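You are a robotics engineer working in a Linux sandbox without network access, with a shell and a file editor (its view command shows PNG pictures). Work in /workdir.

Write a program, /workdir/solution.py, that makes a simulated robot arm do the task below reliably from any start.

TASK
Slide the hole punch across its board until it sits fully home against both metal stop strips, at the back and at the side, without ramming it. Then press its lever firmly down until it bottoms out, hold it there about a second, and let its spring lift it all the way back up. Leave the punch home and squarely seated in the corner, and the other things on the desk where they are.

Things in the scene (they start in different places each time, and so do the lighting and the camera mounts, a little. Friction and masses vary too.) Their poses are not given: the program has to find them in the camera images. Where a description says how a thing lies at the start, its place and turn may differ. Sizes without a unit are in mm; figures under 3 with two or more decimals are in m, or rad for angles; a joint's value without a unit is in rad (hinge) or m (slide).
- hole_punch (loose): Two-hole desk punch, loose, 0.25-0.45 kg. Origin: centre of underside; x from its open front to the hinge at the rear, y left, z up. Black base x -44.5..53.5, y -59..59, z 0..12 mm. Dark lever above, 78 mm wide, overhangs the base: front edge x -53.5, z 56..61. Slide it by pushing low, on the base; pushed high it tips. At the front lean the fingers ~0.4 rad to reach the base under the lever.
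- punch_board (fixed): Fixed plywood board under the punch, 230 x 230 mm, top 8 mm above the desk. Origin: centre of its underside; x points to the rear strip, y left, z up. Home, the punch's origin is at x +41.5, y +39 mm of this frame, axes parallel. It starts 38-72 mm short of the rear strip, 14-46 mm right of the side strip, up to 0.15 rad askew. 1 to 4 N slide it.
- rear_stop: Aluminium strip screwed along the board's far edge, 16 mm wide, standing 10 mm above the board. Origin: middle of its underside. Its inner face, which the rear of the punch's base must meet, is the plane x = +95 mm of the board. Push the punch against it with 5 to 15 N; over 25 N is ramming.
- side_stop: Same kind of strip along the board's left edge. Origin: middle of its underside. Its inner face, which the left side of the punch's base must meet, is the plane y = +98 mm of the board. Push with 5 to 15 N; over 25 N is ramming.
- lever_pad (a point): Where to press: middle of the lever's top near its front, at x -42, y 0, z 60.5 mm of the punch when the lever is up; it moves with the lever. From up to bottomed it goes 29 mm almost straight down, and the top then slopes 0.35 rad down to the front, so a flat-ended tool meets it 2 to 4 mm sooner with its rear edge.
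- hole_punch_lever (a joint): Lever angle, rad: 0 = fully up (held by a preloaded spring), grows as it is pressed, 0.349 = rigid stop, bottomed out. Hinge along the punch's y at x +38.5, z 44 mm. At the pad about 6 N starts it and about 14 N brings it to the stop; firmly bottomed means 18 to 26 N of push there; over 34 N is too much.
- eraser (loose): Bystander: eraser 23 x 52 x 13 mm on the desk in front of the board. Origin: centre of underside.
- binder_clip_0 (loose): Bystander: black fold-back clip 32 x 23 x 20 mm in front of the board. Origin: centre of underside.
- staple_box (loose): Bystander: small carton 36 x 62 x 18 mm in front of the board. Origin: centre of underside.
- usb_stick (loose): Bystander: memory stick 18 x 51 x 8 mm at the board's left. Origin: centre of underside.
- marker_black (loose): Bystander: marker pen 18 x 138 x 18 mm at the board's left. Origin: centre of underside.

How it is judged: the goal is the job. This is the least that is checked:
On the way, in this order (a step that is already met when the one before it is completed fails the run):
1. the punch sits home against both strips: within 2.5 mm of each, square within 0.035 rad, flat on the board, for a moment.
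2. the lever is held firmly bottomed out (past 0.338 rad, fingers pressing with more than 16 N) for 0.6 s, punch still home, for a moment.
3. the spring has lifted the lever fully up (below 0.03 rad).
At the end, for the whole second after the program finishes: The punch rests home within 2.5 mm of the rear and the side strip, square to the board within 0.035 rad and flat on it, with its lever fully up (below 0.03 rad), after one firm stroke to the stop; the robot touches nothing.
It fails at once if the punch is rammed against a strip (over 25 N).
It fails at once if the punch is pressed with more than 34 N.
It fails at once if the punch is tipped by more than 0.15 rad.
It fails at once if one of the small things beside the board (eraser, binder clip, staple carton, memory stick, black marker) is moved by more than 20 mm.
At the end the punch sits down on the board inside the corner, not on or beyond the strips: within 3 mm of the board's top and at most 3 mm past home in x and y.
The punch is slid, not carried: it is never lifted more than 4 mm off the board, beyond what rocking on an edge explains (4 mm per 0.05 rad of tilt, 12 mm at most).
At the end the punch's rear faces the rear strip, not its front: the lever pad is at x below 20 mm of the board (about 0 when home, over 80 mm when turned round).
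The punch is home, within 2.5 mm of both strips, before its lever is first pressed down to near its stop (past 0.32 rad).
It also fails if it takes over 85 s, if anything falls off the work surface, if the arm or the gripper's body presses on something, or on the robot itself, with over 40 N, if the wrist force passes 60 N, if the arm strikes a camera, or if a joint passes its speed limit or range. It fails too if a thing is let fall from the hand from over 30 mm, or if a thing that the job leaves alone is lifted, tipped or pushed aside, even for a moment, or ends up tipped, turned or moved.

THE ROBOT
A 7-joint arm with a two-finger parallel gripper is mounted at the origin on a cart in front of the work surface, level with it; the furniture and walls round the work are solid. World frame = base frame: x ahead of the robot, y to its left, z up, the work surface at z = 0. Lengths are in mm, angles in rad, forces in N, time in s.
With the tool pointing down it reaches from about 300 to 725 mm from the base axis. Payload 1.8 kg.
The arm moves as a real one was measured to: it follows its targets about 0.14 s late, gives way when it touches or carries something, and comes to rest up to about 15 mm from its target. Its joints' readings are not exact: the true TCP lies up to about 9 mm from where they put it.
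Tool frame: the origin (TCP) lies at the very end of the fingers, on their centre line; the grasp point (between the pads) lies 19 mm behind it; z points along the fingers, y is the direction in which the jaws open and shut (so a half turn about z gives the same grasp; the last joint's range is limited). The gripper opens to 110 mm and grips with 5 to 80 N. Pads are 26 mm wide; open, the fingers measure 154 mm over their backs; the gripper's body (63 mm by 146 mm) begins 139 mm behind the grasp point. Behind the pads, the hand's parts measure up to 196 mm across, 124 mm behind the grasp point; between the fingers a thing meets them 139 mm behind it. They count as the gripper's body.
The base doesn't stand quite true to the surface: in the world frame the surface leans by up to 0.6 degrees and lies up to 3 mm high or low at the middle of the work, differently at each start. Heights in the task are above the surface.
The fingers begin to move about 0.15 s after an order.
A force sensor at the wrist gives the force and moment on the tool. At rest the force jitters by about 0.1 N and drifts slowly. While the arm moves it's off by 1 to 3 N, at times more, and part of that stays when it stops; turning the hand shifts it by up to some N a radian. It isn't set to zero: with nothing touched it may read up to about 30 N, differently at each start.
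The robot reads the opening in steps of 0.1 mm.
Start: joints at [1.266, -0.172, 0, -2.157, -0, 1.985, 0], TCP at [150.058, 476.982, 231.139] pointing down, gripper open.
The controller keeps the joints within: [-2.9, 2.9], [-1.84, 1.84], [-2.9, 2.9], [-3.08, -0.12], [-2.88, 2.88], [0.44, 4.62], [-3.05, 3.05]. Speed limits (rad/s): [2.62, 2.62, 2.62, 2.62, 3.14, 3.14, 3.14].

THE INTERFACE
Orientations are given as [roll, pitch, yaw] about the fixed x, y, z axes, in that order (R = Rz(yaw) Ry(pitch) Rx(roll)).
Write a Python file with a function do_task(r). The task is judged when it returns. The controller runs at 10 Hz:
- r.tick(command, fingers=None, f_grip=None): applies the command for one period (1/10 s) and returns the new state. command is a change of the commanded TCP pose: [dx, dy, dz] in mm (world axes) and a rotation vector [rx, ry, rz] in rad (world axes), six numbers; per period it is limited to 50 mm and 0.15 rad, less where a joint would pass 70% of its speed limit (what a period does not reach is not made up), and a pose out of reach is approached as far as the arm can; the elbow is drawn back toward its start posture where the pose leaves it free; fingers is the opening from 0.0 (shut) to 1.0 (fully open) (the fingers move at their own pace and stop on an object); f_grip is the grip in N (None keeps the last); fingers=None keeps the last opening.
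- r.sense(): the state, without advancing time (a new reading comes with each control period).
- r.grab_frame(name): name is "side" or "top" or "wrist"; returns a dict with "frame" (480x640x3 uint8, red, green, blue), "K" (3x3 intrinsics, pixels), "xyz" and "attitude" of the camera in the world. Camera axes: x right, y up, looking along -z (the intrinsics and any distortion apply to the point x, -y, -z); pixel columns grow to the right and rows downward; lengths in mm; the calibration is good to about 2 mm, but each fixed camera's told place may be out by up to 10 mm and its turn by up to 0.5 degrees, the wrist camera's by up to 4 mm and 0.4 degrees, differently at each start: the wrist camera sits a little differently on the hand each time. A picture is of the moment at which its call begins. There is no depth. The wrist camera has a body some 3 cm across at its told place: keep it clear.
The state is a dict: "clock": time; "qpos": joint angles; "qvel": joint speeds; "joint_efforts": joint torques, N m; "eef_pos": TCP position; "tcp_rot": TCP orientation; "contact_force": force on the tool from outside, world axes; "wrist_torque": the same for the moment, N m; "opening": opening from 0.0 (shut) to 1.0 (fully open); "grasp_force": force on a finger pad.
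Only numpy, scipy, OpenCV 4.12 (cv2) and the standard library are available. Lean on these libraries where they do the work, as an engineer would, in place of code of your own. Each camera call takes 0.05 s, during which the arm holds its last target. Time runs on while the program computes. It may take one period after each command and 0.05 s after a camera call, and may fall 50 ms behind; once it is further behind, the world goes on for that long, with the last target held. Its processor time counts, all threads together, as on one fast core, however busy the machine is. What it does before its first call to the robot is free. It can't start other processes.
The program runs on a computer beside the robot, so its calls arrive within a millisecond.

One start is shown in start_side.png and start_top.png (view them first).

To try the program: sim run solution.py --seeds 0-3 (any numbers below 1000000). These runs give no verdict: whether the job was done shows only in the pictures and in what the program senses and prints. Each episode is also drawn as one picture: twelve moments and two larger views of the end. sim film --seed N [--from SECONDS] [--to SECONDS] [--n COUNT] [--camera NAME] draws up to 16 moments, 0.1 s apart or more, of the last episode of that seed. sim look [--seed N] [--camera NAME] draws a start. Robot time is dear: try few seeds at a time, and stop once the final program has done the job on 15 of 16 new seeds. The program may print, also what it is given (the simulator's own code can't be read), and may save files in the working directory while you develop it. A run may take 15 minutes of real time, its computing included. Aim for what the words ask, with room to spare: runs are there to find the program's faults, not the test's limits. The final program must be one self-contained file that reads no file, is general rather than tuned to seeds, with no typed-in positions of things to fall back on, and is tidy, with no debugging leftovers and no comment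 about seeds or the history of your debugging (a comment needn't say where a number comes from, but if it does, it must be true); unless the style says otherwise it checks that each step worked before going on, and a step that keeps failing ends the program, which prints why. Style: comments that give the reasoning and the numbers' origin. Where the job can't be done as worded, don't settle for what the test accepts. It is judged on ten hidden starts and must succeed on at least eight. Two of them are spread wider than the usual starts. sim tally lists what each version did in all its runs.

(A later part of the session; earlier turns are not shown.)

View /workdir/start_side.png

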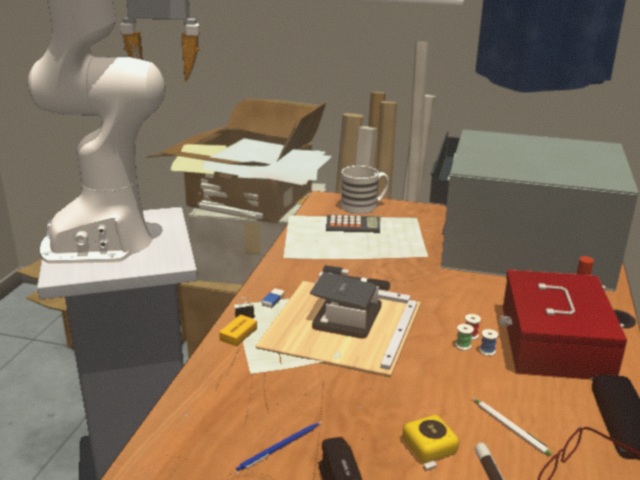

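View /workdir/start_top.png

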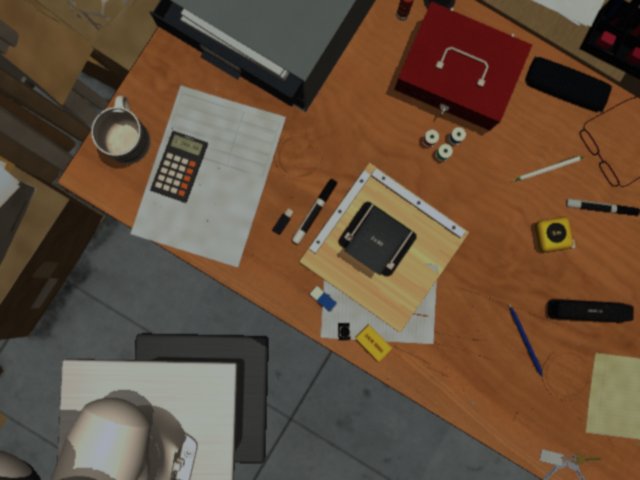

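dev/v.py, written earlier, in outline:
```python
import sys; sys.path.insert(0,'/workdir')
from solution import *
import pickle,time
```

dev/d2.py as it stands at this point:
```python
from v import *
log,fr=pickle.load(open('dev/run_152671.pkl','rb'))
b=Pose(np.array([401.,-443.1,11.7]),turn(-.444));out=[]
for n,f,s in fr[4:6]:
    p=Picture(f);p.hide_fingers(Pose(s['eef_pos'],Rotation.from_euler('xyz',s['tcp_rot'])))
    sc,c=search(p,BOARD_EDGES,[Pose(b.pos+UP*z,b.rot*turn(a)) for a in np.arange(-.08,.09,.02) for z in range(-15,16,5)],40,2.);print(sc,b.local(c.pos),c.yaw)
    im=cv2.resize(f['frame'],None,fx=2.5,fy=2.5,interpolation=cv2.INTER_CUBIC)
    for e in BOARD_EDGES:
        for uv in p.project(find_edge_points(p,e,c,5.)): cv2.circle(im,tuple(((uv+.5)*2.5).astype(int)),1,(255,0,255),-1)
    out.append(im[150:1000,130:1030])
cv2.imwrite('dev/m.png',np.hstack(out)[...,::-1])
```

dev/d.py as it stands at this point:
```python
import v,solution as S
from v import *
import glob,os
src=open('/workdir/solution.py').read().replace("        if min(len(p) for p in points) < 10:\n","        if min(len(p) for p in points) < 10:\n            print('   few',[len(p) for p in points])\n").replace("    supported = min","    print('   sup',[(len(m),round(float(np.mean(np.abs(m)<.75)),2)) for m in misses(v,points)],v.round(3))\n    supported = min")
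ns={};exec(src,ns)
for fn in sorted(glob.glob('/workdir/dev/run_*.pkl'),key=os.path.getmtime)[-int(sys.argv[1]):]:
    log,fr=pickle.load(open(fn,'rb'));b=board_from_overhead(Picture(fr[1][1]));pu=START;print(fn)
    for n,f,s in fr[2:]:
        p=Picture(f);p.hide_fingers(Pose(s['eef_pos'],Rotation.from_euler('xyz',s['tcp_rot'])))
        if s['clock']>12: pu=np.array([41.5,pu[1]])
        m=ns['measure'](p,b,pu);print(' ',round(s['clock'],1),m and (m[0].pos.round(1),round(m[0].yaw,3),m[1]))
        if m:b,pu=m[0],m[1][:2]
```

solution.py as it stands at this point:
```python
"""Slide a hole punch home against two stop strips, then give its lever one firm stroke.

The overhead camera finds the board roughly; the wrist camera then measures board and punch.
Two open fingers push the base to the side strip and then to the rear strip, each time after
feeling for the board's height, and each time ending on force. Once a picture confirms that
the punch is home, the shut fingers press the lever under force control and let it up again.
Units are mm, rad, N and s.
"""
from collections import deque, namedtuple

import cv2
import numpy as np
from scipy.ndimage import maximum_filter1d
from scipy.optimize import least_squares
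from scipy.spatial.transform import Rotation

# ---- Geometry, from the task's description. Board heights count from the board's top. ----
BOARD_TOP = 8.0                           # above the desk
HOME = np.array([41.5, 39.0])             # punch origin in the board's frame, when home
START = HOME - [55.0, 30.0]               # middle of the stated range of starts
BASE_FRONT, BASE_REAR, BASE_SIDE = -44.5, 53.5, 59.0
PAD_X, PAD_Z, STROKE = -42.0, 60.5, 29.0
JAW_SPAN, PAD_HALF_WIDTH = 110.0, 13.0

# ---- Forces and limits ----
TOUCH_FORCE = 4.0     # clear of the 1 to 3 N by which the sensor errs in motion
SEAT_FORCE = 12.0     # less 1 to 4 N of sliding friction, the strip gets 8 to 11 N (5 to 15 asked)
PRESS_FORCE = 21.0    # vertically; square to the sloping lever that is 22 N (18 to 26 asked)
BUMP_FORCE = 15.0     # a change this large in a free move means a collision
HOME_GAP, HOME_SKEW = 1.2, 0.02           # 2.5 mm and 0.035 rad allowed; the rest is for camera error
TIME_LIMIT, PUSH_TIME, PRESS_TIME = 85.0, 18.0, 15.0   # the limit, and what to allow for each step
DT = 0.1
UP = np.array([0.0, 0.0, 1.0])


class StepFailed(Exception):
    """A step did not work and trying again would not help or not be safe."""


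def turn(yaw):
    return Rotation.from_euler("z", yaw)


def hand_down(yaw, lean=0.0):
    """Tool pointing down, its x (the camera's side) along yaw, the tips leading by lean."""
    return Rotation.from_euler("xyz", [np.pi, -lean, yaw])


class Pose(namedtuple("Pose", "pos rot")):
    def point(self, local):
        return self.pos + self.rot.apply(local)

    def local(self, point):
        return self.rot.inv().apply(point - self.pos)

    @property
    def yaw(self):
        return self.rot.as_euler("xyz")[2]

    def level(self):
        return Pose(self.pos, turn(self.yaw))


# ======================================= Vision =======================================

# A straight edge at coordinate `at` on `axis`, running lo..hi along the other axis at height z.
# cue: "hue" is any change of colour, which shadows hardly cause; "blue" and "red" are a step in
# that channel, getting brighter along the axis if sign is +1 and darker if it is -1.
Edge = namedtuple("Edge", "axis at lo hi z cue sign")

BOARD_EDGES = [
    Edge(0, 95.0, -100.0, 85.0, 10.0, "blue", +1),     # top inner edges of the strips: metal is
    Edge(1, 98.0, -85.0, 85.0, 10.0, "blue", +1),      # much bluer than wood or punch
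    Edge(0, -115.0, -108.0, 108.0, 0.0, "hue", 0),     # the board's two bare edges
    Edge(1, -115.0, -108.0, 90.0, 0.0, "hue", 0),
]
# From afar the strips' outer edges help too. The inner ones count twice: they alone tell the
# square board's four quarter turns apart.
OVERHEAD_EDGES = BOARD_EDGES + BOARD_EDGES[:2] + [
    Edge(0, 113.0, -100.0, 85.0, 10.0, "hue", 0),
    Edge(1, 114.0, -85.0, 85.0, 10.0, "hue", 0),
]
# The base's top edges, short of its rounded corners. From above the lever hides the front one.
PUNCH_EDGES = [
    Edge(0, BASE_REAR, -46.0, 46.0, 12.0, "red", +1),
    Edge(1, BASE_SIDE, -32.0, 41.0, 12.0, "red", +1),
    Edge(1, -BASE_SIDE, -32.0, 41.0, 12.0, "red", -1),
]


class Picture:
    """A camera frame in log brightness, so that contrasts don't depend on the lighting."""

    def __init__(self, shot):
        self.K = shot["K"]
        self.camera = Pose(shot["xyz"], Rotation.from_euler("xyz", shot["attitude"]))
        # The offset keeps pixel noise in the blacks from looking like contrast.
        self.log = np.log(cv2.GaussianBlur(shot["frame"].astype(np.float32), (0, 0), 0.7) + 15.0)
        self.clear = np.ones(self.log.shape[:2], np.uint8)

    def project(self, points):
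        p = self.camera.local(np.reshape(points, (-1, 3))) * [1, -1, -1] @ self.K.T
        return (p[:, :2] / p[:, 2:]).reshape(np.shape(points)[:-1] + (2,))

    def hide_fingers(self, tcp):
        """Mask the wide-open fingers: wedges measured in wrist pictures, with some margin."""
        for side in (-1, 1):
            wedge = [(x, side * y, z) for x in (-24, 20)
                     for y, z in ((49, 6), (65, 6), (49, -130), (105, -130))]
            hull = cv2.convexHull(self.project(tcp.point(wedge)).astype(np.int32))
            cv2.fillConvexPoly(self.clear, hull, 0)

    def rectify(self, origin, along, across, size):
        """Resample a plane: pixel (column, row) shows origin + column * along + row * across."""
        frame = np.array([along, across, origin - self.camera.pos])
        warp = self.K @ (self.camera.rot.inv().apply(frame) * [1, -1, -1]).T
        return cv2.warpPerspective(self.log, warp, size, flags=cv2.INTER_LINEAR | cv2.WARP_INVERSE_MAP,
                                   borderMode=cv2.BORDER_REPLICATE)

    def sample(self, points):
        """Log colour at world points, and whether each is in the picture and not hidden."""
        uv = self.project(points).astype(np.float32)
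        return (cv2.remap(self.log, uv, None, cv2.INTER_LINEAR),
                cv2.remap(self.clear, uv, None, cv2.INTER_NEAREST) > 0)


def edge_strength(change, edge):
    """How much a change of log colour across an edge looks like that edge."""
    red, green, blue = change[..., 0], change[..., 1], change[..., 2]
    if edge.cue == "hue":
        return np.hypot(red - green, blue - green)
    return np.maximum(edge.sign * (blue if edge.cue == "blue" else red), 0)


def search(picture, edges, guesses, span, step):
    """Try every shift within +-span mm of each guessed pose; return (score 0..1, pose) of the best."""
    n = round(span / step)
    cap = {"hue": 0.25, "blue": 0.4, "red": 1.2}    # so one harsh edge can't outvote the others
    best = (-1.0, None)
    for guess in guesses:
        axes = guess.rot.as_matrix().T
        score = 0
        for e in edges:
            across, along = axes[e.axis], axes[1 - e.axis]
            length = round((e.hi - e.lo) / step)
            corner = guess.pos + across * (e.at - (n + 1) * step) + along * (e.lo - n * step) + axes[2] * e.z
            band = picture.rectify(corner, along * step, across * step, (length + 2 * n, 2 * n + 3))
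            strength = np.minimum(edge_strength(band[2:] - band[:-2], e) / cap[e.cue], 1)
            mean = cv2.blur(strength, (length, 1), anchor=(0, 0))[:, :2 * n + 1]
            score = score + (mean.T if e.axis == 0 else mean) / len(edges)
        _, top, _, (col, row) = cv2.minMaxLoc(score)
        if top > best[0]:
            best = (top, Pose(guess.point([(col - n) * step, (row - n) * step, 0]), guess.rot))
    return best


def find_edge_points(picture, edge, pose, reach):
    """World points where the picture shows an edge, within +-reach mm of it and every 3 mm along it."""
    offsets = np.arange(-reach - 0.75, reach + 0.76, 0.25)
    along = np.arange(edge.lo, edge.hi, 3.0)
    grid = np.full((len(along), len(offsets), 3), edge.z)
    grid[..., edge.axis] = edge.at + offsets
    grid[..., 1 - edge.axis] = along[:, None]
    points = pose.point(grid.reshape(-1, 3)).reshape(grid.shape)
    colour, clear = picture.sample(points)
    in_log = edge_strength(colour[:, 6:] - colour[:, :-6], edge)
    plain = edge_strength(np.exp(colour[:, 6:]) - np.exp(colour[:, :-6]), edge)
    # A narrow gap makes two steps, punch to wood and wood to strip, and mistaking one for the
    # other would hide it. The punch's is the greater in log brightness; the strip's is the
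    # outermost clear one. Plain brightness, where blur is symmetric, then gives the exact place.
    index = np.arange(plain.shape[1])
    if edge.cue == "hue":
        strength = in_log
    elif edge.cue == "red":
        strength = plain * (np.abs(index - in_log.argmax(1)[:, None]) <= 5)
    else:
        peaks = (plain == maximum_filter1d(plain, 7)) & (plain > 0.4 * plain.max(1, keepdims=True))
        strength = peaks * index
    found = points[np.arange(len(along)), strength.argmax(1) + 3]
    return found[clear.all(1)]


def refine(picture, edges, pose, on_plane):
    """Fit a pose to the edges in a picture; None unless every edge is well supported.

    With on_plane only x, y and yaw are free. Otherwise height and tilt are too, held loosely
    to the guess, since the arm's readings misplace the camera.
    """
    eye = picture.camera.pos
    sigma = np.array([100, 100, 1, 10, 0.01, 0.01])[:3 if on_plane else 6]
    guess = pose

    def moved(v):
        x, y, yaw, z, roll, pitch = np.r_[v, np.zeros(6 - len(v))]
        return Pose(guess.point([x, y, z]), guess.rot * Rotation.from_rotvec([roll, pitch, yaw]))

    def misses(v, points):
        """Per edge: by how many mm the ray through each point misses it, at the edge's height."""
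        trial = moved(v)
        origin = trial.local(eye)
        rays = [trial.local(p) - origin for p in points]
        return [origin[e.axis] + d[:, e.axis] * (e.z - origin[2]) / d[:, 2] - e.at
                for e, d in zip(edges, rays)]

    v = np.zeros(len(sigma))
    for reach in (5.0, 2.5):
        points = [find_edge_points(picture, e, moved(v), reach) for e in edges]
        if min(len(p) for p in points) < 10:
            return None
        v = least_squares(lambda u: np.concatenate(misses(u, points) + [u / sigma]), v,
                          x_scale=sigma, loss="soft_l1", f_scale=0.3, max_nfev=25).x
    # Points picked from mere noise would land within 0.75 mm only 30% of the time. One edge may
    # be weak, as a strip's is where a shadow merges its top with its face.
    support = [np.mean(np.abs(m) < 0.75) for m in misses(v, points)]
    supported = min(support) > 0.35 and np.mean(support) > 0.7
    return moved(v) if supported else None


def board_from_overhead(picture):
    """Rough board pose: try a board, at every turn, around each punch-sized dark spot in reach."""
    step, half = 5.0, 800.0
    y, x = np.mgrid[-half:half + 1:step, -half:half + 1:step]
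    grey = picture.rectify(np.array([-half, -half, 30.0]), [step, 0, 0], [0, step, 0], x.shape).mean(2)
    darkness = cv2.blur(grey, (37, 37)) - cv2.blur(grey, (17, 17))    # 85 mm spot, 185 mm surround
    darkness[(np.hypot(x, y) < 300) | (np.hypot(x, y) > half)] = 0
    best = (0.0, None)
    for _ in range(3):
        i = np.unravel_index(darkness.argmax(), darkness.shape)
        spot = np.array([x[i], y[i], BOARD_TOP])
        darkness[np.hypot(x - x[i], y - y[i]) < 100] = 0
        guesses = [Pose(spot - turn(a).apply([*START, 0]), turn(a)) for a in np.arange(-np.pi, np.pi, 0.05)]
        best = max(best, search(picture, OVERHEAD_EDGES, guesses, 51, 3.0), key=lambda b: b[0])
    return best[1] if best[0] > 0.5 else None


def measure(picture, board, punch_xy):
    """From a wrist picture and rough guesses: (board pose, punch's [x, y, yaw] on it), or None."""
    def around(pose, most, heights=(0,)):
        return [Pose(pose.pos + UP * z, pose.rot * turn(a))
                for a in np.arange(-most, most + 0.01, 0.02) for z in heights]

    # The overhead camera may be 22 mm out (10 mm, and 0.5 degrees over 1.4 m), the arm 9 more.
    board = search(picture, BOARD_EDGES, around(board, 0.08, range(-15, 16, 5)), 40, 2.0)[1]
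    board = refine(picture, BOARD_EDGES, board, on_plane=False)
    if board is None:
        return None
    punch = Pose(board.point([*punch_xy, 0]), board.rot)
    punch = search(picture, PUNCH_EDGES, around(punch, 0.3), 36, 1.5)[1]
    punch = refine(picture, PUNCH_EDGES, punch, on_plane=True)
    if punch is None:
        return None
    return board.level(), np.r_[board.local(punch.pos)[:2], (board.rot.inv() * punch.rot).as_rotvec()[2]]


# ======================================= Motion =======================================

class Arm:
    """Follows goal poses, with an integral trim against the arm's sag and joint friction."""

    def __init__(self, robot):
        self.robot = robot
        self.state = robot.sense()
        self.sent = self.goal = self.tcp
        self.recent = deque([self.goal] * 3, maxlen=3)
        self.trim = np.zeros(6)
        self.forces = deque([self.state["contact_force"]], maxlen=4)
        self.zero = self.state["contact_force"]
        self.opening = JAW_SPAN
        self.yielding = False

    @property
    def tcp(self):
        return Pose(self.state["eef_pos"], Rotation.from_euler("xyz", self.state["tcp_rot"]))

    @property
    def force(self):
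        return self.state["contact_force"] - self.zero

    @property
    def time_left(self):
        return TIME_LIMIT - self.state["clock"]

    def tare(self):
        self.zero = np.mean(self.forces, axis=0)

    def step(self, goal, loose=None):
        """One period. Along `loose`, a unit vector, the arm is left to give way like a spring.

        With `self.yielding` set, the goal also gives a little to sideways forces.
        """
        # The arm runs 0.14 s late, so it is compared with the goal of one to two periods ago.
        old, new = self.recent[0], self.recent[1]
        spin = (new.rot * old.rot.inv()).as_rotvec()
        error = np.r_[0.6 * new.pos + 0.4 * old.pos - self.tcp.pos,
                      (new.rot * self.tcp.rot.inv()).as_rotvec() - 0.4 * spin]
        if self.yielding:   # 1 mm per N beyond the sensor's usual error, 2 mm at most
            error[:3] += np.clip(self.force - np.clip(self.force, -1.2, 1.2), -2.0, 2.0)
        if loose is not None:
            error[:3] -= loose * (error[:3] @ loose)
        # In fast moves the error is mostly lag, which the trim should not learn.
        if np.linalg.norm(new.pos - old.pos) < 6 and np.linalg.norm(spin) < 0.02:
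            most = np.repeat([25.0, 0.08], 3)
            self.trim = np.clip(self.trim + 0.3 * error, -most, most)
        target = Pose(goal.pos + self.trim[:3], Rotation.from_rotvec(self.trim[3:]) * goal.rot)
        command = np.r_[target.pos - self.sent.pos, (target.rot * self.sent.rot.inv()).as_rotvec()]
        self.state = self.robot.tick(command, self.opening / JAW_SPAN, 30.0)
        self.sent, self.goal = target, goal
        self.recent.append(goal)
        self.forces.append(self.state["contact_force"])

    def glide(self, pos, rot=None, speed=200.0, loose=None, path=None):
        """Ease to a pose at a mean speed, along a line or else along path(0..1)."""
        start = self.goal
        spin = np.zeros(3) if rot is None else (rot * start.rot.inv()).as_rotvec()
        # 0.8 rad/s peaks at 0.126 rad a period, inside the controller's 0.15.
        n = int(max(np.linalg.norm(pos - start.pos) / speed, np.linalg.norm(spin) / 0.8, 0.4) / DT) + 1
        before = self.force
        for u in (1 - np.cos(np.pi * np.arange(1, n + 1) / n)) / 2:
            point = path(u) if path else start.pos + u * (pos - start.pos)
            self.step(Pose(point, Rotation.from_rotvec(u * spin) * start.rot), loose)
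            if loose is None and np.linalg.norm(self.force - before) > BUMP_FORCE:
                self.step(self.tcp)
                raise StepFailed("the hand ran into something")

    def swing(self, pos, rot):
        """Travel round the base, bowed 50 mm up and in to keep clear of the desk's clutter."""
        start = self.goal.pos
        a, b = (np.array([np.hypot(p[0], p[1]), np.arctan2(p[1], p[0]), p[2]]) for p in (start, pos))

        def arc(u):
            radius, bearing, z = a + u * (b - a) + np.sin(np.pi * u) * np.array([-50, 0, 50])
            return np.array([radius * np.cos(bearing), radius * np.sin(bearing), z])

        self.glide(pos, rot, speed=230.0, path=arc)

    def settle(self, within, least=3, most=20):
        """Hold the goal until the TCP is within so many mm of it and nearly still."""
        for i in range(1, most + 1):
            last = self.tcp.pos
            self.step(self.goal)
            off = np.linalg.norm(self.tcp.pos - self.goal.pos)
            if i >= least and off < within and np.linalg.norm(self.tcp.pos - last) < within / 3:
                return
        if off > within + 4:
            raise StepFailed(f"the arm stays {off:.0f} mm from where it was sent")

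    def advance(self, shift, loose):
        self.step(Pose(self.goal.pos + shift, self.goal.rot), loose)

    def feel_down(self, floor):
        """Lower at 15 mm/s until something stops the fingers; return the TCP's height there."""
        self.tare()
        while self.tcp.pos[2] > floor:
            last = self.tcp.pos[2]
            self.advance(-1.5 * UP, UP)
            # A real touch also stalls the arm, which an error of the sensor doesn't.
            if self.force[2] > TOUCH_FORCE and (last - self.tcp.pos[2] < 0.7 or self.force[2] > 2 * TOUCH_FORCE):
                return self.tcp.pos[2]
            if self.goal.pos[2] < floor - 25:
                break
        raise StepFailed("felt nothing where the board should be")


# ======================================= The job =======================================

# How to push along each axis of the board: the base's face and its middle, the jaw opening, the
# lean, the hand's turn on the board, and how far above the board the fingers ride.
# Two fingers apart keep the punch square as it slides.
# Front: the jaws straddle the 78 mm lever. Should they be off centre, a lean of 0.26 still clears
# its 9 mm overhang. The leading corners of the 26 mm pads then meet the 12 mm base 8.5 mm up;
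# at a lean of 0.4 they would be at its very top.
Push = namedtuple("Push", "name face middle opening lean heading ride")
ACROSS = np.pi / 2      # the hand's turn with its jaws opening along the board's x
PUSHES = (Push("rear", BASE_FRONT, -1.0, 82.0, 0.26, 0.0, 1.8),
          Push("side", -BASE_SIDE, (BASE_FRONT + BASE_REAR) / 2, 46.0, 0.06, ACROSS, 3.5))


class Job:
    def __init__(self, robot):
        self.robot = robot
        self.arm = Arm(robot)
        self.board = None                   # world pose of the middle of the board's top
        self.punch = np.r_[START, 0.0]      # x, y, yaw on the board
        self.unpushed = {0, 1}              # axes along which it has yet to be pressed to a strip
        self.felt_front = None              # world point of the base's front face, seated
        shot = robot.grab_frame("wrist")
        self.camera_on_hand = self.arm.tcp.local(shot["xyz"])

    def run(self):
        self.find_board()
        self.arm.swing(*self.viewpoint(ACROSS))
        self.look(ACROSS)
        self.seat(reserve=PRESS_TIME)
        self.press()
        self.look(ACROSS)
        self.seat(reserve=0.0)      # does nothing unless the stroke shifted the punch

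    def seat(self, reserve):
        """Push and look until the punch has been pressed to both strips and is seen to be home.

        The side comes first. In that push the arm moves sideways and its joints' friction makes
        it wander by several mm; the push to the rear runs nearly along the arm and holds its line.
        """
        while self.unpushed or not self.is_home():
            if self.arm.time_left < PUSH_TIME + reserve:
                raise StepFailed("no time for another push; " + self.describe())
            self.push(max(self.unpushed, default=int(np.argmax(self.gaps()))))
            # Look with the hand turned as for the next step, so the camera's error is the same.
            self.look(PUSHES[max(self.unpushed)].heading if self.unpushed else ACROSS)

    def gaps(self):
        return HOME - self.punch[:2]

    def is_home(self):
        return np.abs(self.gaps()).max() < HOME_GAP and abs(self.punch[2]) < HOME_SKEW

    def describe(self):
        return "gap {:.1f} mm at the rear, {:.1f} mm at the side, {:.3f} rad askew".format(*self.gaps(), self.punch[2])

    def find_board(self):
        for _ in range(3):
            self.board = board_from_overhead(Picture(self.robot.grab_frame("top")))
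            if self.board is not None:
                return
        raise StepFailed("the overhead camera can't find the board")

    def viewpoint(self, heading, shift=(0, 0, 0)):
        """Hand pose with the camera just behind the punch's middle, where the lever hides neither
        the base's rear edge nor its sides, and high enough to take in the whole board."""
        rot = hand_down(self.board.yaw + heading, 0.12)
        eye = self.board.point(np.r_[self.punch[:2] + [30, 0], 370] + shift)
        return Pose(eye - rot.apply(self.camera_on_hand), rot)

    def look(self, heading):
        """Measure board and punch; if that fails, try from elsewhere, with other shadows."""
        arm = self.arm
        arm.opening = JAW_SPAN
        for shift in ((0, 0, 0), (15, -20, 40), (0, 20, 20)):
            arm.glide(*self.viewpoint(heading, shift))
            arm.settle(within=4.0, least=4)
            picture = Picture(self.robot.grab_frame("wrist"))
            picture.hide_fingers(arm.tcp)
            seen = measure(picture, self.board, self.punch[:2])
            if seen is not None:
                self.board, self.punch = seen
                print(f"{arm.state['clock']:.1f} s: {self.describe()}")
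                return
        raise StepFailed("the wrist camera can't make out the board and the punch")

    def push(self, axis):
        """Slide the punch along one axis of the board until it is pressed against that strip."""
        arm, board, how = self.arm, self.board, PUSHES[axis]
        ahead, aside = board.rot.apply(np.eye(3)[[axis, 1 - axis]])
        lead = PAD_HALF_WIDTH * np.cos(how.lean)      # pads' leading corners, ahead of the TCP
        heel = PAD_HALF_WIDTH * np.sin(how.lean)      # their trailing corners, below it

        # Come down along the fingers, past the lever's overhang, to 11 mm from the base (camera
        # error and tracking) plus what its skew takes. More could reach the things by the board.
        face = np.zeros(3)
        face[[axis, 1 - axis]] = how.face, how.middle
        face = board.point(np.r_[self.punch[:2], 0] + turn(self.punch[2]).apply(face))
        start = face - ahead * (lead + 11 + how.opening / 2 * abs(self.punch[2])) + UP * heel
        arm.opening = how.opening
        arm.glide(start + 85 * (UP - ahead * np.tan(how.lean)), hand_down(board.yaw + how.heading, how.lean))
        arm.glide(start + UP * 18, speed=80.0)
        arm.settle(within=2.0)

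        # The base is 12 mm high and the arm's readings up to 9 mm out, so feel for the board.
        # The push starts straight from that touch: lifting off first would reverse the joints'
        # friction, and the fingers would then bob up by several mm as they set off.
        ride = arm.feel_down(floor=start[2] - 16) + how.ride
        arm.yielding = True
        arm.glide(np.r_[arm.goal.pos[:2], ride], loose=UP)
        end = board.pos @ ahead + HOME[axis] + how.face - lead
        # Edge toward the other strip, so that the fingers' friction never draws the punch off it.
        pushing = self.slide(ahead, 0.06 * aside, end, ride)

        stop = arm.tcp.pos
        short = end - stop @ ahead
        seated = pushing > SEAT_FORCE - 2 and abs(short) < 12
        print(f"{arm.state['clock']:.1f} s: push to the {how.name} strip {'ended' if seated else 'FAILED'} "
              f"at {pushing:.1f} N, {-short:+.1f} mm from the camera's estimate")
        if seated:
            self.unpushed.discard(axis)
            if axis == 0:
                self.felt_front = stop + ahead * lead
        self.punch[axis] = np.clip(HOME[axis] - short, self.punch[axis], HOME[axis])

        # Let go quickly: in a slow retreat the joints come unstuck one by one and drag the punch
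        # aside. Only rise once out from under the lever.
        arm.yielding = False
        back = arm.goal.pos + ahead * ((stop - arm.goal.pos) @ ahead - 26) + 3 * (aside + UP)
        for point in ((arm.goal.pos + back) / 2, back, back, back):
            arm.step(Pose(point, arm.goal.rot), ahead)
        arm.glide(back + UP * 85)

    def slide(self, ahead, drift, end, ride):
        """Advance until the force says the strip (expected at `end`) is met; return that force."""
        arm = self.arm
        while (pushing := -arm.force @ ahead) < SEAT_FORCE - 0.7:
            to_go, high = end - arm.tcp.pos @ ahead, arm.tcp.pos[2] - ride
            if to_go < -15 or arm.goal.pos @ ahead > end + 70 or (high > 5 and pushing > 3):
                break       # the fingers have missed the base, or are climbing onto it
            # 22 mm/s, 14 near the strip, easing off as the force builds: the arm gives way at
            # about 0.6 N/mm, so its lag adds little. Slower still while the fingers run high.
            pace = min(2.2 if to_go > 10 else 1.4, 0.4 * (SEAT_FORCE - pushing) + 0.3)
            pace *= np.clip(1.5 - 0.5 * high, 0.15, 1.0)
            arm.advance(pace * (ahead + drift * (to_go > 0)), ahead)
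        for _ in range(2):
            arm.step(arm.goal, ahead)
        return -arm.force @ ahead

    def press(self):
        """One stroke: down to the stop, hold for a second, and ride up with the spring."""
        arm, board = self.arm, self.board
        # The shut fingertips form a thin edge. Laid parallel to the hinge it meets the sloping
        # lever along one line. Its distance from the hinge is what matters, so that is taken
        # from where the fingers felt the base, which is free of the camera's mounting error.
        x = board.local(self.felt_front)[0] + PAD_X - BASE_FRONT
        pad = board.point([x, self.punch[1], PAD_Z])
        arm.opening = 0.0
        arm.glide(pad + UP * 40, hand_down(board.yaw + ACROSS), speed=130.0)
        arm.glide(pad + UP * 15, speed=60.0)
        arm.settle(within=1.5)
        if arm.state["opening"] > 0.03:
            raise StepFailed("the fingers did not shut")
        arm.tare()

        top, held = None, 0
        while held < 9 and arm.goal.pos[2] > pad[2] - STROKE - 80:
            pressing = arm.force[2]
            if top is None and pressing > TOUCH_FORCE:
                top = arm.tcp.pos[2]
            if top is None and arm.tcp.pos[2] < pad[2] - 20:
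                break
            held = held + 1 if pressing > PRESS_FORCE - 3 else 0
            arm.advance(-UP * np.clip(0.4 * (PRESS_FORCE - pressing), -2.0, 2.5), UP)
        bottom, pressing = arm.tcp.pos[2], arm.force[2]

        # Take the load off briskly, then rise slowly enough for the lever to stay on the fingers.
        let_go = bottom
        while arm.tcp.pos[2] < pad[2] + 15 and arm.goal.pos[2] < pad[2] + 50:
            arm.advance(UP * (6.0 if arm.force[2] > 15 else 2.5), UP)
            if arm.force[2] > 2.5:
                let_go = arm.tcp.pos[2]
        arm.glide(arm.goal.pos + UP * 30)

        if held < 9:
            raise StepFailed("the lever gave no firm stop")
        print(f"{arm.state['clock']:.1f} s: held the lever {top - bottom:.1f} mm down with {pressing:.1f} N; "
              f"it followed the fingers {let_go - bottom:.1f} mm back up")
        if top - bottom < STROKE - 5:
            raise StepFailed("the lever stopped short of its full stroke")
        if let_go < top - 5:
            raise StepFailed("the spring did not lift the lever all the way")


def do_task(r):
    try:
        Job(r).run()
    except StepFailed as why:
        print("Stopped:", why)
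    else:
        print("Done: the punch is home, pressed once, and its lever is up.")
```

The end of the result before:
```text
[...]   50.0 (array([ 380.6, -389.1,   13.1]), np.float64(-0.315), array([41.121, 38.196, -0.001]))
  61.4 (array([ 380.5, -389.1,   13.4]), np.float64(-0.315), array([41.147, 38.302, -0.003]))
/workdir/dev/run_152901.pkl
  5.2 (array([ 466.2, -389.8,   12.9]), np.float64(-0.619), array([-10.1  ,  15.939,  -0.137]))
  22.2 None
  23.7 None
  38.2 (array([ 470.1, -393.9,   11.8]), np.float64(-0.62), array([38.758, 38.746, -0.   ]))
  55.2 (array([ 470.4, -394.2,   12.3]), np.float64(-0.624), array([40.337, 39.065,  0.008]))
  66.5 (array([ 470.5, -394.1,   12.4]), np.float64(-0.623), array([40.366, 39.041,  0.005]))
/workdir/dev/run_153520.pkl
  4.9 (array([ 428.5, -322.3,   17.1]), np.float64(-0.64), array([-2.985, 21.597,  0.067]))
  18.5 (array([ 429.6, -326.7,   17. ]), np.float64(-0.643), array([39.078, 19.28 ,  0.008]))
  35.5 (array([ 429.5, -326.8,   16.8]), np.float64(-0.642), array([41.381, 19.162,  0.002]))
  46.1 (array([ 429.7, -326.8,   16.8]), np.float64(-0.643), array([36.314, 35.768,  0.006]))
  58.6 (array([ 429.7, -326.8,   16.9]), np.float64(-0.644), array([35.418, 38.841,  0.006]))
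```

```bash
cd /workdir; python3 dev/d.py 2 | head -14;  cat > dev/d2.py <<'E'
from v import *
log,fr=pickle.load(open('dev/run_152901.pkl','rb'))
b=Pose(np.array([470.4,-394.1,12]),turn(-.622));out=[]
for n,f,s in (fr[3],fr[6]):
    p=Picture(f);p.hide_fingers(Pose(s['eef_pos'],Rotation.from_euler('xyz',s['tcp_rot'])))
    sc,c=search(p,BOARD_EDGES,[Pose(b.pos+UP*z,b.rot*turn(a)) for a in np.arange(-.08,.09,.02) for z in range(-15,16,5)],40,2.);print(sc,b.local(c.pos),c.yaw)
    im=cv2.resize(f['frame'],None,fx=2.5,fy=2.5,interpolation=cv2.INTER_CUBIC)
    for e in BOARD_EDGES:
        for uv in p.project(find_edge_points(p,e,c,5.)): cv2.circle(im,tuple(((uv+.5)*2.5).astype(int)),1,(255,0,255),-1)
    out.append(im[80:1000,130:1030])
cv2.imwrite('dev/m.png',np.hstack(out)[...,::-1])
E
python3 dev/d2.py
```

View /workdir/dev/m.png

```text
/workdir/dev/run_152901.pkl
   sup [(62, 1.0), (39, 1.0), (53, 0.98), (42, 1.0)] [-1.835 -1.043  0.003 -0.115  0.01  -0.014]
   sup [(31, 1.0), (23, 1.0), (25, 0.84)] [ 0.899 -0.154  0.003]
  5.2 (array([ 466.2, -389.8,   12.9]), np.float64(-0.619), array([-10.1  ,  15.939,  -0.137]))
   sup [(62, 0.44), (57, 1.0), (67, 0.96), (24, 1.0)] [-0.041  0.674 -0.001 -0.528  0.011 -0.013]
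   sup [(31, 1.0), (25, 1.0), (21, 0.33)] [ 0.696 -0.121  0.008]
  22.2 None
   sup [(62, 0.5), (57, 1.0), (72, 0.96), (23, 1.0)] [ 0.349  0.366 -0.003  4.423  0.016 -0.013]
   sup [(31, 0.97), (25, 0.8), (25, 0.24)] [0.733 0.353 0.007]
  23.7 None
   sup [(62, 0.95), (57, 1.0), (59, 0.95), (25, 1.0)] [-0.428 -1.085 -0.002 -1.039  0.007 -0.012]
   sup [(31, 1.0), (25, 1.0), (18, 1.0)] [ 0.258  0.307 -0.   ]
  38.2 (array([ 470.1, -393.9,   11.8]), np.float64(-0.62), array([38.758, 38.746, -0.   ]))
   sup [(62, 0.53), (57, 1.0), (60, 0.95), (25, 1.0)] [ 0.403 -0.137 -0.004  0.491  0.018 -0.011]
0.8890992999076843 [0. 0. 0.] -0.622
0.876126766204834 [0. 0. 0.] -0.622
```

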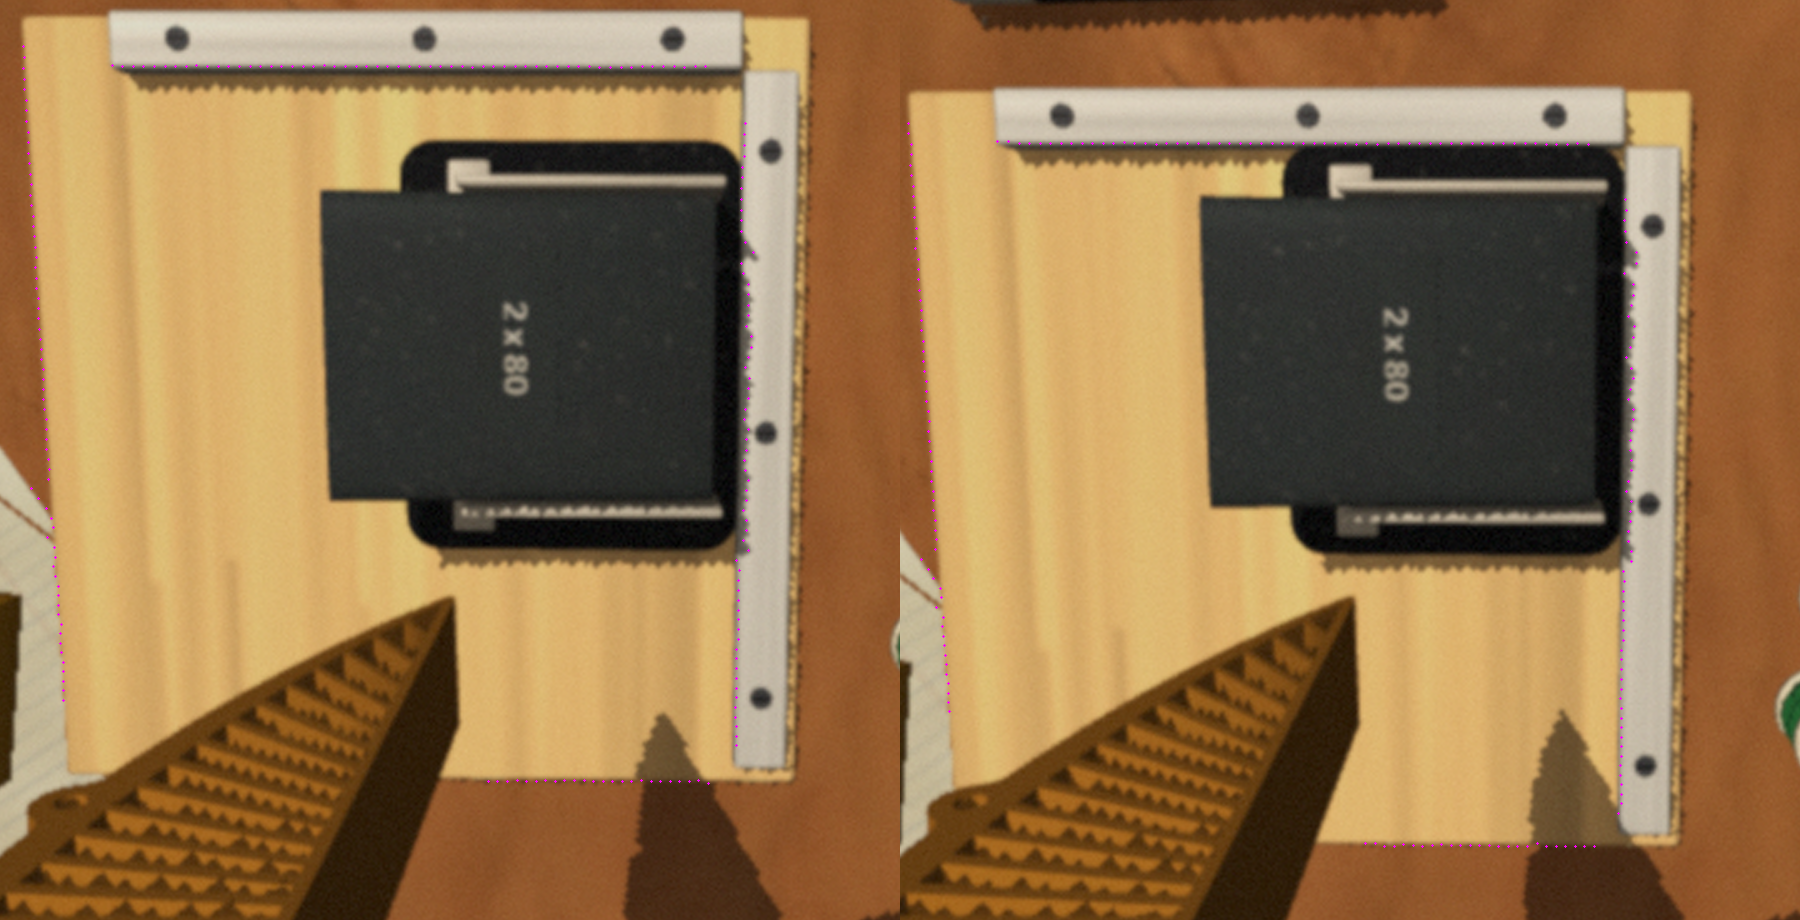

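```bash
cd /workdir; python3 - <<'E'
s=open('solution.py').read()
def rep(a,b):
    global s
    assert s.count(a)==1,a
    s=s.replace(a,b)
a=s.index('# A straight edge at');b=s.index('class Picture')
s=s[:a]+'''# A straight edge at coordinate `at` on `axis`, running lo..hi along the other axis at height z.
# Its cue is what changes across it, going along the axis (sign +1) or against it (-1):
#   "metal"  from yellow wood to grey metal   } colours only, so that shadows,
#   "hue"    any change of colour             } the arm's own above all, don't count
#   "dark"   from the black punch to something brighter
Edge = namedtuple("Edge", "axis at lo hi z cue sign")
CLEAR_STEP = {"metal": 0.3, "hue": 0.25, "dark": 1.2}   # a clear edge, in log brightness

BOARD_EDGES = [
    Edge(0, 95.0, -100.0, 85.0, 0.0, "metal", +1),      # feet of the strips' inner faces
    Edge(1, 98.0, -85.0, 85.0, 0.0, "metal", +1),
    Edge(0, 111.0, -100.0, 85.0, 10.0, "metal", -1),    # their outer top edges
    Edge(1, 114.0, -85.0, 85.0, 10.0, "metal", -1),
    Edge(0, -115.0, -108.0, 108.0, 0.0, "hue", 0),      # the board's two bare edges
    Edge(1, -115.0, -108.0, 90.0, 0.0, "hue", 0),
]
# From overhead the inner edges count twice: they tell the square board's quarter turns apart.
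OVERHEAD_EDGES = BOARD_EDGES + BOARD_EDGES[:2]
# The base's top edges, short of its rounded corners. From above the lever hides the front one.
PUNCH_EDGES = [
    Edge(0, BASE_REAR, -46.0, 46.0, 12.0, "dark", +1),
    Edge(1, BASE_SIDE, -32.0, 41.0, 12.0, "dark", +1),
    Edge(1, -BASE_SIDE, -32.0, 41.0, 12.0, "dark", -1),
]


'''+s[b:]
rep('''edge.sign * (blue if edge.cue == "blue" else red), 0)''','''edge.sign * (blue - red if edge.cue == "metal" else red), 0)''')
rep('''    cap = {"hue": 0.25, "blue": 0.4, "red": 1.2}    # so one harsh edge can't outvote the others
''','')
rep('''            strength = np.minimum(edge_strength(band[2:] - band[:-2], e) / cap[e.cue], 1)''','''            # Capped, so that one harsh edge can't outvote the others.
            strength = np.minimum(edge_strength(band[2:] - band[:-2], e) / CLEAR_STEP[e.cue], 1)''')
a=s.index('    in_log = edge_strength');b=s.index('def refine')
s=s[:a]+'''    strength = edge_strength(colour[:, 6:] - colour[:, :-6], edge)
    usable = clear.all(1) & (strength.max(1) > 0.35 * CLEAR_STEP[edge.cue])
    if edge.cue == "dark":
        # A narrow gap makes two steps, punch to wood and wood to strip; taking the second would
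        # hide it. The first is the greater in log brightness, so search within 1.25 mm of that,
        # but in plain brightness, where the blur is symmetric.
        near = np.abs(np.arange(strength.shape[1]) - strength.argmax(1)[:, None]) <= 5
        strength = near * edge_strength(np.exp(colour[:, 6:]) - np.exp(colour[:, :-6]), edge)
    return points[np.arange(len(along)), strength.argmax(1) + 3][usable]


'''+s[b:]
rep("from scipy.ndimage import maximum_filter1d\n","")
rep("None unless every edge is well supported","None unless every side is well supported")
rep('''        if min(len(p) for p in points) < 10:
            return None
''','')
a=s.index('    # Points picked from mere');b=s.index('def board_from_overhead')
s=s[:a]+'''    # Points picked from mere noise would land within 1 mm only 40% of the time. A strip may be
    # seen by either edge, since the punch hides the inner and white paper the outer.
    sides = {}
    for e, miss in zip(edges, misses(v, points)):
        sides.setdefault((e.axis, e.at > 0), []).extend(np.abs(miss) < 1.0)
    supported = all(sum(hits) >= max(8, 0.5 * len(hits)) for hits in sides.values())
    return moved(v) if supported else None


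'''+s[b:]
open('solution.py','w').write(s)
E
cat > dev/d.py <<'E'
from v import *
import glob,os
src=open('/workdir/solution.py').read().replace("    supported = all","    OUT.append(' '.join('%d/%d(%+.1f)'%((np.abs(m)<1).sum(),len(m),np.median(m) if len(m) else 0) for m in misses(v,points)))\n    supported = all")
ns={'OUT':[]};exec(src,ns)
for fn in sorted(glob.glob('/workdir/dev/run_*.pkl'),key=os.path.getmtime)[-int(sys.argv[1]):]:
    log,fr=pickle.load(open(fn,'rb'));p=Picture(fr[1][1]);b=board_from_overhead(p);pu=START
    print(fn,[round(search(p,OVERHEAD_EDGES,[Pose(b.pos,b.rot*turn(k*np.pi/2))],40,3.)[0],2) for k in range(4)])
    for n,f,s in fr[2:]:
        p=Picture(f);p.hide_fingers(Pose(s['eef_pos'],Rotation.from_euler('xyz',s['tcp_rot'])))
        if s['clock']>12: pu=(np.array(pu)+HOME)/2
        ns['OUT'].clear();m=ns['measure'](p,b,pu);print(' ',round(s['clock'],1),m and '%s %.3f'%((HOME-m[1][:2]).round(1),m[1][2]),' | '.join(ns['OUT']))
        if m:b,pu=m[0],m[1][:2]
E
python3 dev/d.py 10; python3 dev/v.py | cut -d' ' -f1,7-
```

```text
/workdir/dev/run_150238.pkl [0.92, 0.63, 0.41, 0.69]
  4.9 [44.8 17.2] 0.068 62/62(+0.2) 42/42(+0.1) 62/62(-0.0) 45/45(-0.2) 46/49(-0.0) 34/38(-0.0) | 31/31(+0.0) 23/23(-0.5) 25/25(+0.5)
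  22.4 [ 0.1 19. ] 0.003 25/25(-0.0) 57/57(+0.2) 62/62(+0.0) 45/45(-0.2) 65/65(+0.0) 22/23(+0.0) | 31/31(+0.0) 25/25(-0.3) 19/19(+0.7)
  36.9 [0.2 0.2] -0.000 29/29(-0.2) 29/29(-0.0) 62/62(+0.0) 45/46(-0.0) 58/58(+0.0) 16/17(+0.0) | 31/31(+0.0) 25/25(-0.2) 19/19(+0.3)
  48.3 [0.2 0.1] 0.002 29/29(-0.0) 29/32(+0.0) 62/62(-0.0) 46/46(+0.0) 59/60(-0.0) 23/24(-0.0) | 31/31(-0.0) 25/25(-0.3) 20/20(+0.2)
/workdir/dev/run_151501.pkl [1.0, 0.73, 0.58, 0.72]
  5.1 [51.8 34.5] -0.098 62/62(+0.5) 48/48(+0.6) 51/51(-0.5) 50/50(-0.6) 46/49(-0.2) 48/49(-0.0) | 31/31(+0.0) 25/25(-0.5) 25/25(+0.5)
  6.3 [51.9 34.4] -0.097 62/62(+0.3) 46/46(+0.5) 62/62(-0.2) 49/49(-0.5) 48/51(-0.2) 64/66(+0.0) | 31/31(-0.0) 25/25(-0.5) 25/25(+0.5)
  8.0 [51.8 34.2] -0.097 60/62(+0.5) 47/47(+0.3) 62/62(-0.3) 47/47(-0.5) 50/52(-0.1) 50/51(-0.0) | 31/31(-0.0) 25/25(-0.3) 25/25(+0.5)
/workdir/dev/run_151509.pkl [0.92, 0.59, 0.4, 0.6]
  5.2 [52.  22.9] -0.138 62/62(+0.4) 39/39(+0.5) 62/62(-0.3) 42/42(-0.3) 52/53(+0.0) 42/42(-0.0) | 31/31(-0.0) 23/23(-0.3) 24/25(+0.5)
  6.4 [51.5 22.7] -0.137 62/62(+0.4) 38/38(+0.5) 62/62(-0.4) 41/41(-0.3) 55/56(+0.0) 39/39(-0.0) | 31/31(+0.0) 20/20(-0.6) 25/25(+0.4)
  7.9 [52.  23.1] -0.136 62/62(+0.5) 41/41(+0.2) 62/62(-0.2) 40/40(-0.0) 51/53(-0.0) 45/45(+0.0) | 30/31(+0.0) 25/25(-0.2) 23/25(+0.3)
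/workdir/dev/run_151664.pkl [0.94, 0.65, 0.55, 0.67]
  5.1 [61.2 32.7] -0.028 62/62(+0.3) 42/45(+0.5) 62/62(-0.2) 47/47(-0.5) 48/49(+0.1) 49/49(+0.0) | 31/31(-0.0) 24/24(-0.3) 25/25(+0.3)
  6.3 [61.2 32.9] -0.030 62/62(+0.3) 34/44(+0.8) 62/62(-0.2) 46/46(-0.4) 55/55(+0.0) 44/44(-0.0) | 31/31(-0.0) 21/21(-0.3) 25/25(+0.2)
  7.8 [61.3 32.4] -0.027 62/62(+0.3) 46/46(+0.3) 62/62(-0.2) 45/45(-0.2) 53/53(+0.0) 52/52(+0.0) | 31/31(-0.0) 25/25(-0.2) 25/25(+0.2)
  25.4 [-0.2 32. ] -0.003 26/26(+0.1) 57/57(+0.6) 51/62(-0.2) 56/57(-0.5) 70/70(+0.0) 21/21(-0.0) | 31/31(+0.0) 25/25(-0.4) 19/19(+0.8)
  26.9 [-0.4 31.5] -0.004 27/27(+0.2) 44/57(+0.5) 62/62(-0.1) 57/57(-0.5) 72/72(+0.0) 27/27(-0.2) | 31/31(+0.0) 25/25(-0.7) 25/25(+0.7)
  28.3 [-0.4 31.1] 0.002 26/26(+0.0) 57/57(+0.5) 62/62(-0.0) 57/57(-0.5) 61/62(+0.0) 26/26(-0.3) | 31/31(+0.0) 25/25(-0.5) 22/22(+0.5)
/workdir/dev/run_151698.pkl [0.96, 0.79, 0.57, 0.69]
  5.5 [68.9 33.1] -0.100 62/62(+0.3) 38/45(+0.7) 62/62(-0.3) 48/48(-0.2) 47/52(+0.1) 41/42(-0.2) | 31/31(-0.0) 19/19(-0.3) 25/25(+0.2)
  6.9 [68.1 33. ] -0.102 62/62(+0.2) 41/44(+0.5) 62/62(-0.4) 47/47(-0.3) 44/49(+0.2) 60/63(-0.2) | 31/31(+0.0) 17/17(-0.2) 24/25(+0.3)
  8.3 [69.2 33.1] -0.100 62/62(+0.2) 43/43(+0.4) 62/62(-0.4) 44/44(-0.3) 51/53(-0.0) 42/44(-0.1) | 31/31(+0.0) 25/25(-0.3) 25/25(+0.2)
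  26.4 [ 0.1 30.1] 0.000 26/26(+0.0) 57/57(+0.5) 62/62(+0.0) 57/57(-0.5) 63/69(-0.1) 20/21(-0.0) | 31/31(-0.0) 25/25(-0.2) 19/19(+0.5)
  28.9 [-0.3 30. ] 0.002 28/28(-0.0) 54/57(+0.3) 62/62(-0.0) 34/35(-0.5) 63/69(+0.1) 30/30(-0.0) | 31/31(+0.0) 21/25(-1.0) 25/25(+0.5)
  30.0 [ 0.2 29.8] 0.000 26/26(-0.0) 57/57(+0.0) 62/62(-0.0) 57/57(-0.0) 52/59(-0.0) 26/26(+0.0) | 31/31(+0.0) 25/25(-0.2) 23/23(+0.3)
/workdir/dev/run_152671.pkl [0.96, 0.79, 0.57, 0.69]
  5.5 [68.9 33.1] -0.100 62/62(+0.3) 38/45(+0.7) 62/62(-0.3) 48/48(-0.2) 47/52(+0.1) 41/42(-0.2) | 31/31(-0.0) 19/19(-0.3) 25/25(+0.2)
  21.8 [ 0.1 30.1] 0.001 26/26(-0.0) 57/57(+0.5) 62/62(-0.0) 57/57(-0.2) 65/71(-0.0) 21/21(-0.1) | 31/31(+0.0) 25/25(-0.2) 19/19(+0.5)
  36.5 [4.4 0.4] -0.004 62/62(-0.0) 27/29(-0.0) 62/62(-0.0) 57/57(-0.0) 60/60(-0.0) 25/25(-0.0) | 31/31(-0.0) 25/25(-0.2) 18/18(+0.3)
  38.6 [4.3 0.5] -0.001 62/62(-0.2) 27/30(+0.1) 62/62(+0.1) 57/57(-0.1) 59/66(+0.1) 18/18(+0.0) | 31/31(-0.0) 25/25(-0.2) 25/25(+0.3)
  39.5 [4.3 0.5] -0.002 62/62(-0.0) 27/27(+0.2) 62/62(-0.0) 57/57(-0.0) 48/49(+0.0) 28/28(-0.0) | 31/31(-0.0) 25/25(-0.2) 21/21(+0.3)
/workdir/dev/run_152867.pkl [1.0, 0.73, 0.58, 0.72]
  5.1 [51.8 34.5] -0.098 62/62(+0.5) 48/48(+0.6) 51/51(-0.5) 50/50(-0.6) 46/49(-0.2) 48/49(-0.0) | 31/31(+0.0) 25/25(-0.5) 25/25(+0.5)
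  21.1 [-0.1 31.5] 0.002 27/27(+0.3) 56/57(+0.5) 62/62(-0.2) 57/57(-0.3) 71/72(-0.0) 22/22(-0.0) | 31/31(+0.0) 25/25(-0.3) 20/20(+0.7)
  34.1 [3.4 0.5] 0.004 62/62(+0.2) 28/47(+0.5) 62/62(-0.2) 57/57(-0.3) 58/60(-0.0) 25/25(-0.0) | 31/31(+0.0) 25/25(-0.3) 18/18(+0.7)
  51.0 [0.  0.6] 0.001 29/33(+0.2) 29/44(+0.5) 62/62(-0.2) 56/57(-0.4) 58/61(+0.0) 24/24(-0.2) | 31/31(-0.0) 25/25(-0.3) 19/19(+0.7)
  61.6 [0.  0.4] 0.002 29/38(+0.2) 29/50(+0.5) 62/62(-0.2) 57/57(-0.3) 57/60(-0.0) 25/25(+0.0) | 31/31(+0.0) 25/25(-0.5) 20/20(+0.5)
/workdir/dev/run_152878.pkl [0.94, 0.65, 0.55, 0.67]
  5.2 [61.2 32.6] -0.028 62/62(+0.2) 41/45(+0.5) 62/62(-0.2) 47/47(-0.5) 48/48(+0.0) 49/49(+0.0) | 31/31(-0.0) 24/24(-0.2) 25/25(+0.3)
  21.0 [-0.2 31.8] -0.003 27/27(+0.1) 49/57(+0.4) 52/62(-0.2) 57/57(-0.5) 70/70(+0.0) 21/21(-0.0) | 31/31(-0.0) 25/25(-0.2) 19/19(+0.6)
  34.5 [7.4 0.3] -0.004 62/62(+0.0) 27/27(+0.5) 53/62(-0.2) 57/57(-0.2) 59/60(+0.0) 25/25(-0.0) | 31/31(-0.0) 25/25(-0.0) 17/17(+0.2)
  50.0 [-0.2  0.9] -0.001 28/28(+0.1) 29/29(+0.4) 53/62(-0.2) 57/57(-0.0) 61/61(+0.0) 24/24(-0.1) | 31/31(-0.0) 24/24(+0.3) 18/19(-0.3)
  61.4 [-0.2  0.8] -0.003 28/28(+0.3) 30/30(+0.2) 57/62(-0.2) 57/57(-0.0) 60/60(+0.0) 26/26(-0.1) | 31/31(+0.0) 25/25(+0.2) 20/20(-0.5)
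/workdir/dev/run_152901.pkl [0.92, 0.59, 0.4, 0.6]
  5.2 [52.  22.9] -0.138 62/62(+0.4) 39/39(+0.5) 62/62(-0.3) 42/42(-0.3) 52/53(+0.0) 42/42(-0.0) | 31/31(-0.0) 23/23(-0.3) 24/25(+0.5)
  22.2 [-0.3 20.1] 0.008 26/26(+0.2) 56/57(+0.3) 62/62(-0.0) 57/57(-0.2) 65/67(-0.0) 24/24(-0.2) | 31/31(-0.1) 25/25(-0.5) 21/21(+0.7)
  23.7 [-0.4 19.8] 0.004 27/27(-0.0) 56/57(+0.2) 62/62(-0.0) 57/57(-0.3) 70/72(-0.0) 22/22(-0.2) | 31/31(+0.0) 25/25(-0.8) 25/25(+0.7)
  38.2 [2.  0.2] -0.002 62/62(+0.0) 28/30(+0.1) 62/62(-0.0) 57/57(+0.0) 56/59(-0.0) 25/25(-0.0) | 31/31(-0.0) 25/25(-0.3) 18/18(+0.2)
  55.2 [-0.2  0.1] 0.001 29/29(+0.2) 29/31(+0.2) 62/62(-0.0) 57/57(-0.0) 57/60(+0.0) 24/24(+0.0) | 31/31(-0.1) 25/25(-0.1) 20/20(+0.4)
  66.5 [-0.1  0. ] 0.000 29/29(-0.0) 29/30(+0.3) 62/62(-0.0) 57/57(-0.0) 58/60(-0.0) 25/25(-0.0) | 31/31(+0.0) 25/25(-0.2) 20/20(+0.3)
/workdir/dev/run_153520.pkl [0.92, 0.63, 0.41, 0.69]
  4.9 [44.8 17.2] 0.068 62/62(+0.2) 42/42(+0.1) 62/62(-0.0) 45/45(-0.2) 46/49(-0.0) 34/38(-0.0) | 31/31(+0.0) 23/23(-0.5) 25/25(+0.5)
  18.5 [ 2.4 19.8] 0.006 62/62(+0.0) 57/57(+0.0) 62/62(-0.0) 45/45(-0.2) 62/64(-0.0) 19/19(-0.1) | 31/31(-0.0) 25/25(-0.3) 20/20(+0.5)
  35.5 [ 0.1 19.9] 0.002 26/26(-0.0) 57/57(+0.0) 62/62(-0.0) 45/45(+0.0) 65/66(-0.0) 22/23(+0.1) | 31/31(+0.0) 25/25(-0.3) 20/20(+0.5)
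  46.1 [4.9 3.2] 0.004 62/62(-0.0) 57/57(+0.3) 62/62(+0.0) 46/46(+0.0) 59/59(-0.0) 20/21(-0.0) | 31/31(+0.0) 25/25(-0.3) 18/18(+0.7)
  58.6 [5.8 0.3] 0.005 62/62(-0.0) 27/28(-0.0) 62/62(+0.0) 46/46(-0.0) 58/58(-0.0) 20/20(+0.0) | 31/31(-0.0) 25/25(-0.2) 19/19(+0.2)
None  8.   ] -0.641592653589802 0.44180822372436523 0.9229328036308289 [0.63, 0.41, 0.69]
start_top.png  8.   ] -0.641592653589802 0.42824339866638184 0.9719708561897278 [0.73, 0.59, 0.68]
pics/look_5.png   8.   ] -0.29159265358980324 0.42700767517089844 0.9623062610626221 [0.69, 0.56, 0.73]
pics/look_6.png  8.   ] -0.5915926535898022 0.4462258815765381 0.9674094915390015 [0.69, 0.43, 0.65]
pics/look_7.png   8.   ] -0.44159265358980276 0.43051671981811523 0.9474243521690369 [0.76, 0.57, 0.66]
pics/look_8.png   8.   ] -0.5915926535898022 0.4335331916809082 0.9971084594726562 [0.75, 0.58, 0.76]
pics/look_9.png   8.   ] -0.5415926535898024 0.4272310733795166 0.9718682765960693 [0.7, 0.44, 0.66]
pics/look_10.png  8.   ] -0.5415926535898024 0.4296109676361084 0.954921543598175 [0.68, 0.49, 0.68]
pics/look_11.png  8.   ] -0.5415926535898024 0.4278090000152588 0.8323971033096313 [0.54, 0.33, 0.62]
pics/look_12.png  8.   ] -0.34159265358980306 0.43385767936706543 0.9980988502502441 [0.72, 0.52, 0.73]
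pics/look_13.png  8.   ] -0.39159265358980283 0.43031764030456543 0.9908241629600525 [0.7, 0.47, 0.71]
a
b  18.136]), np.float64(-0.6441335434125139), array([-1.343, 21.163,  0.061])) 0.1319122314453125
c
lag 1.422 1.559 1.57 ]
```

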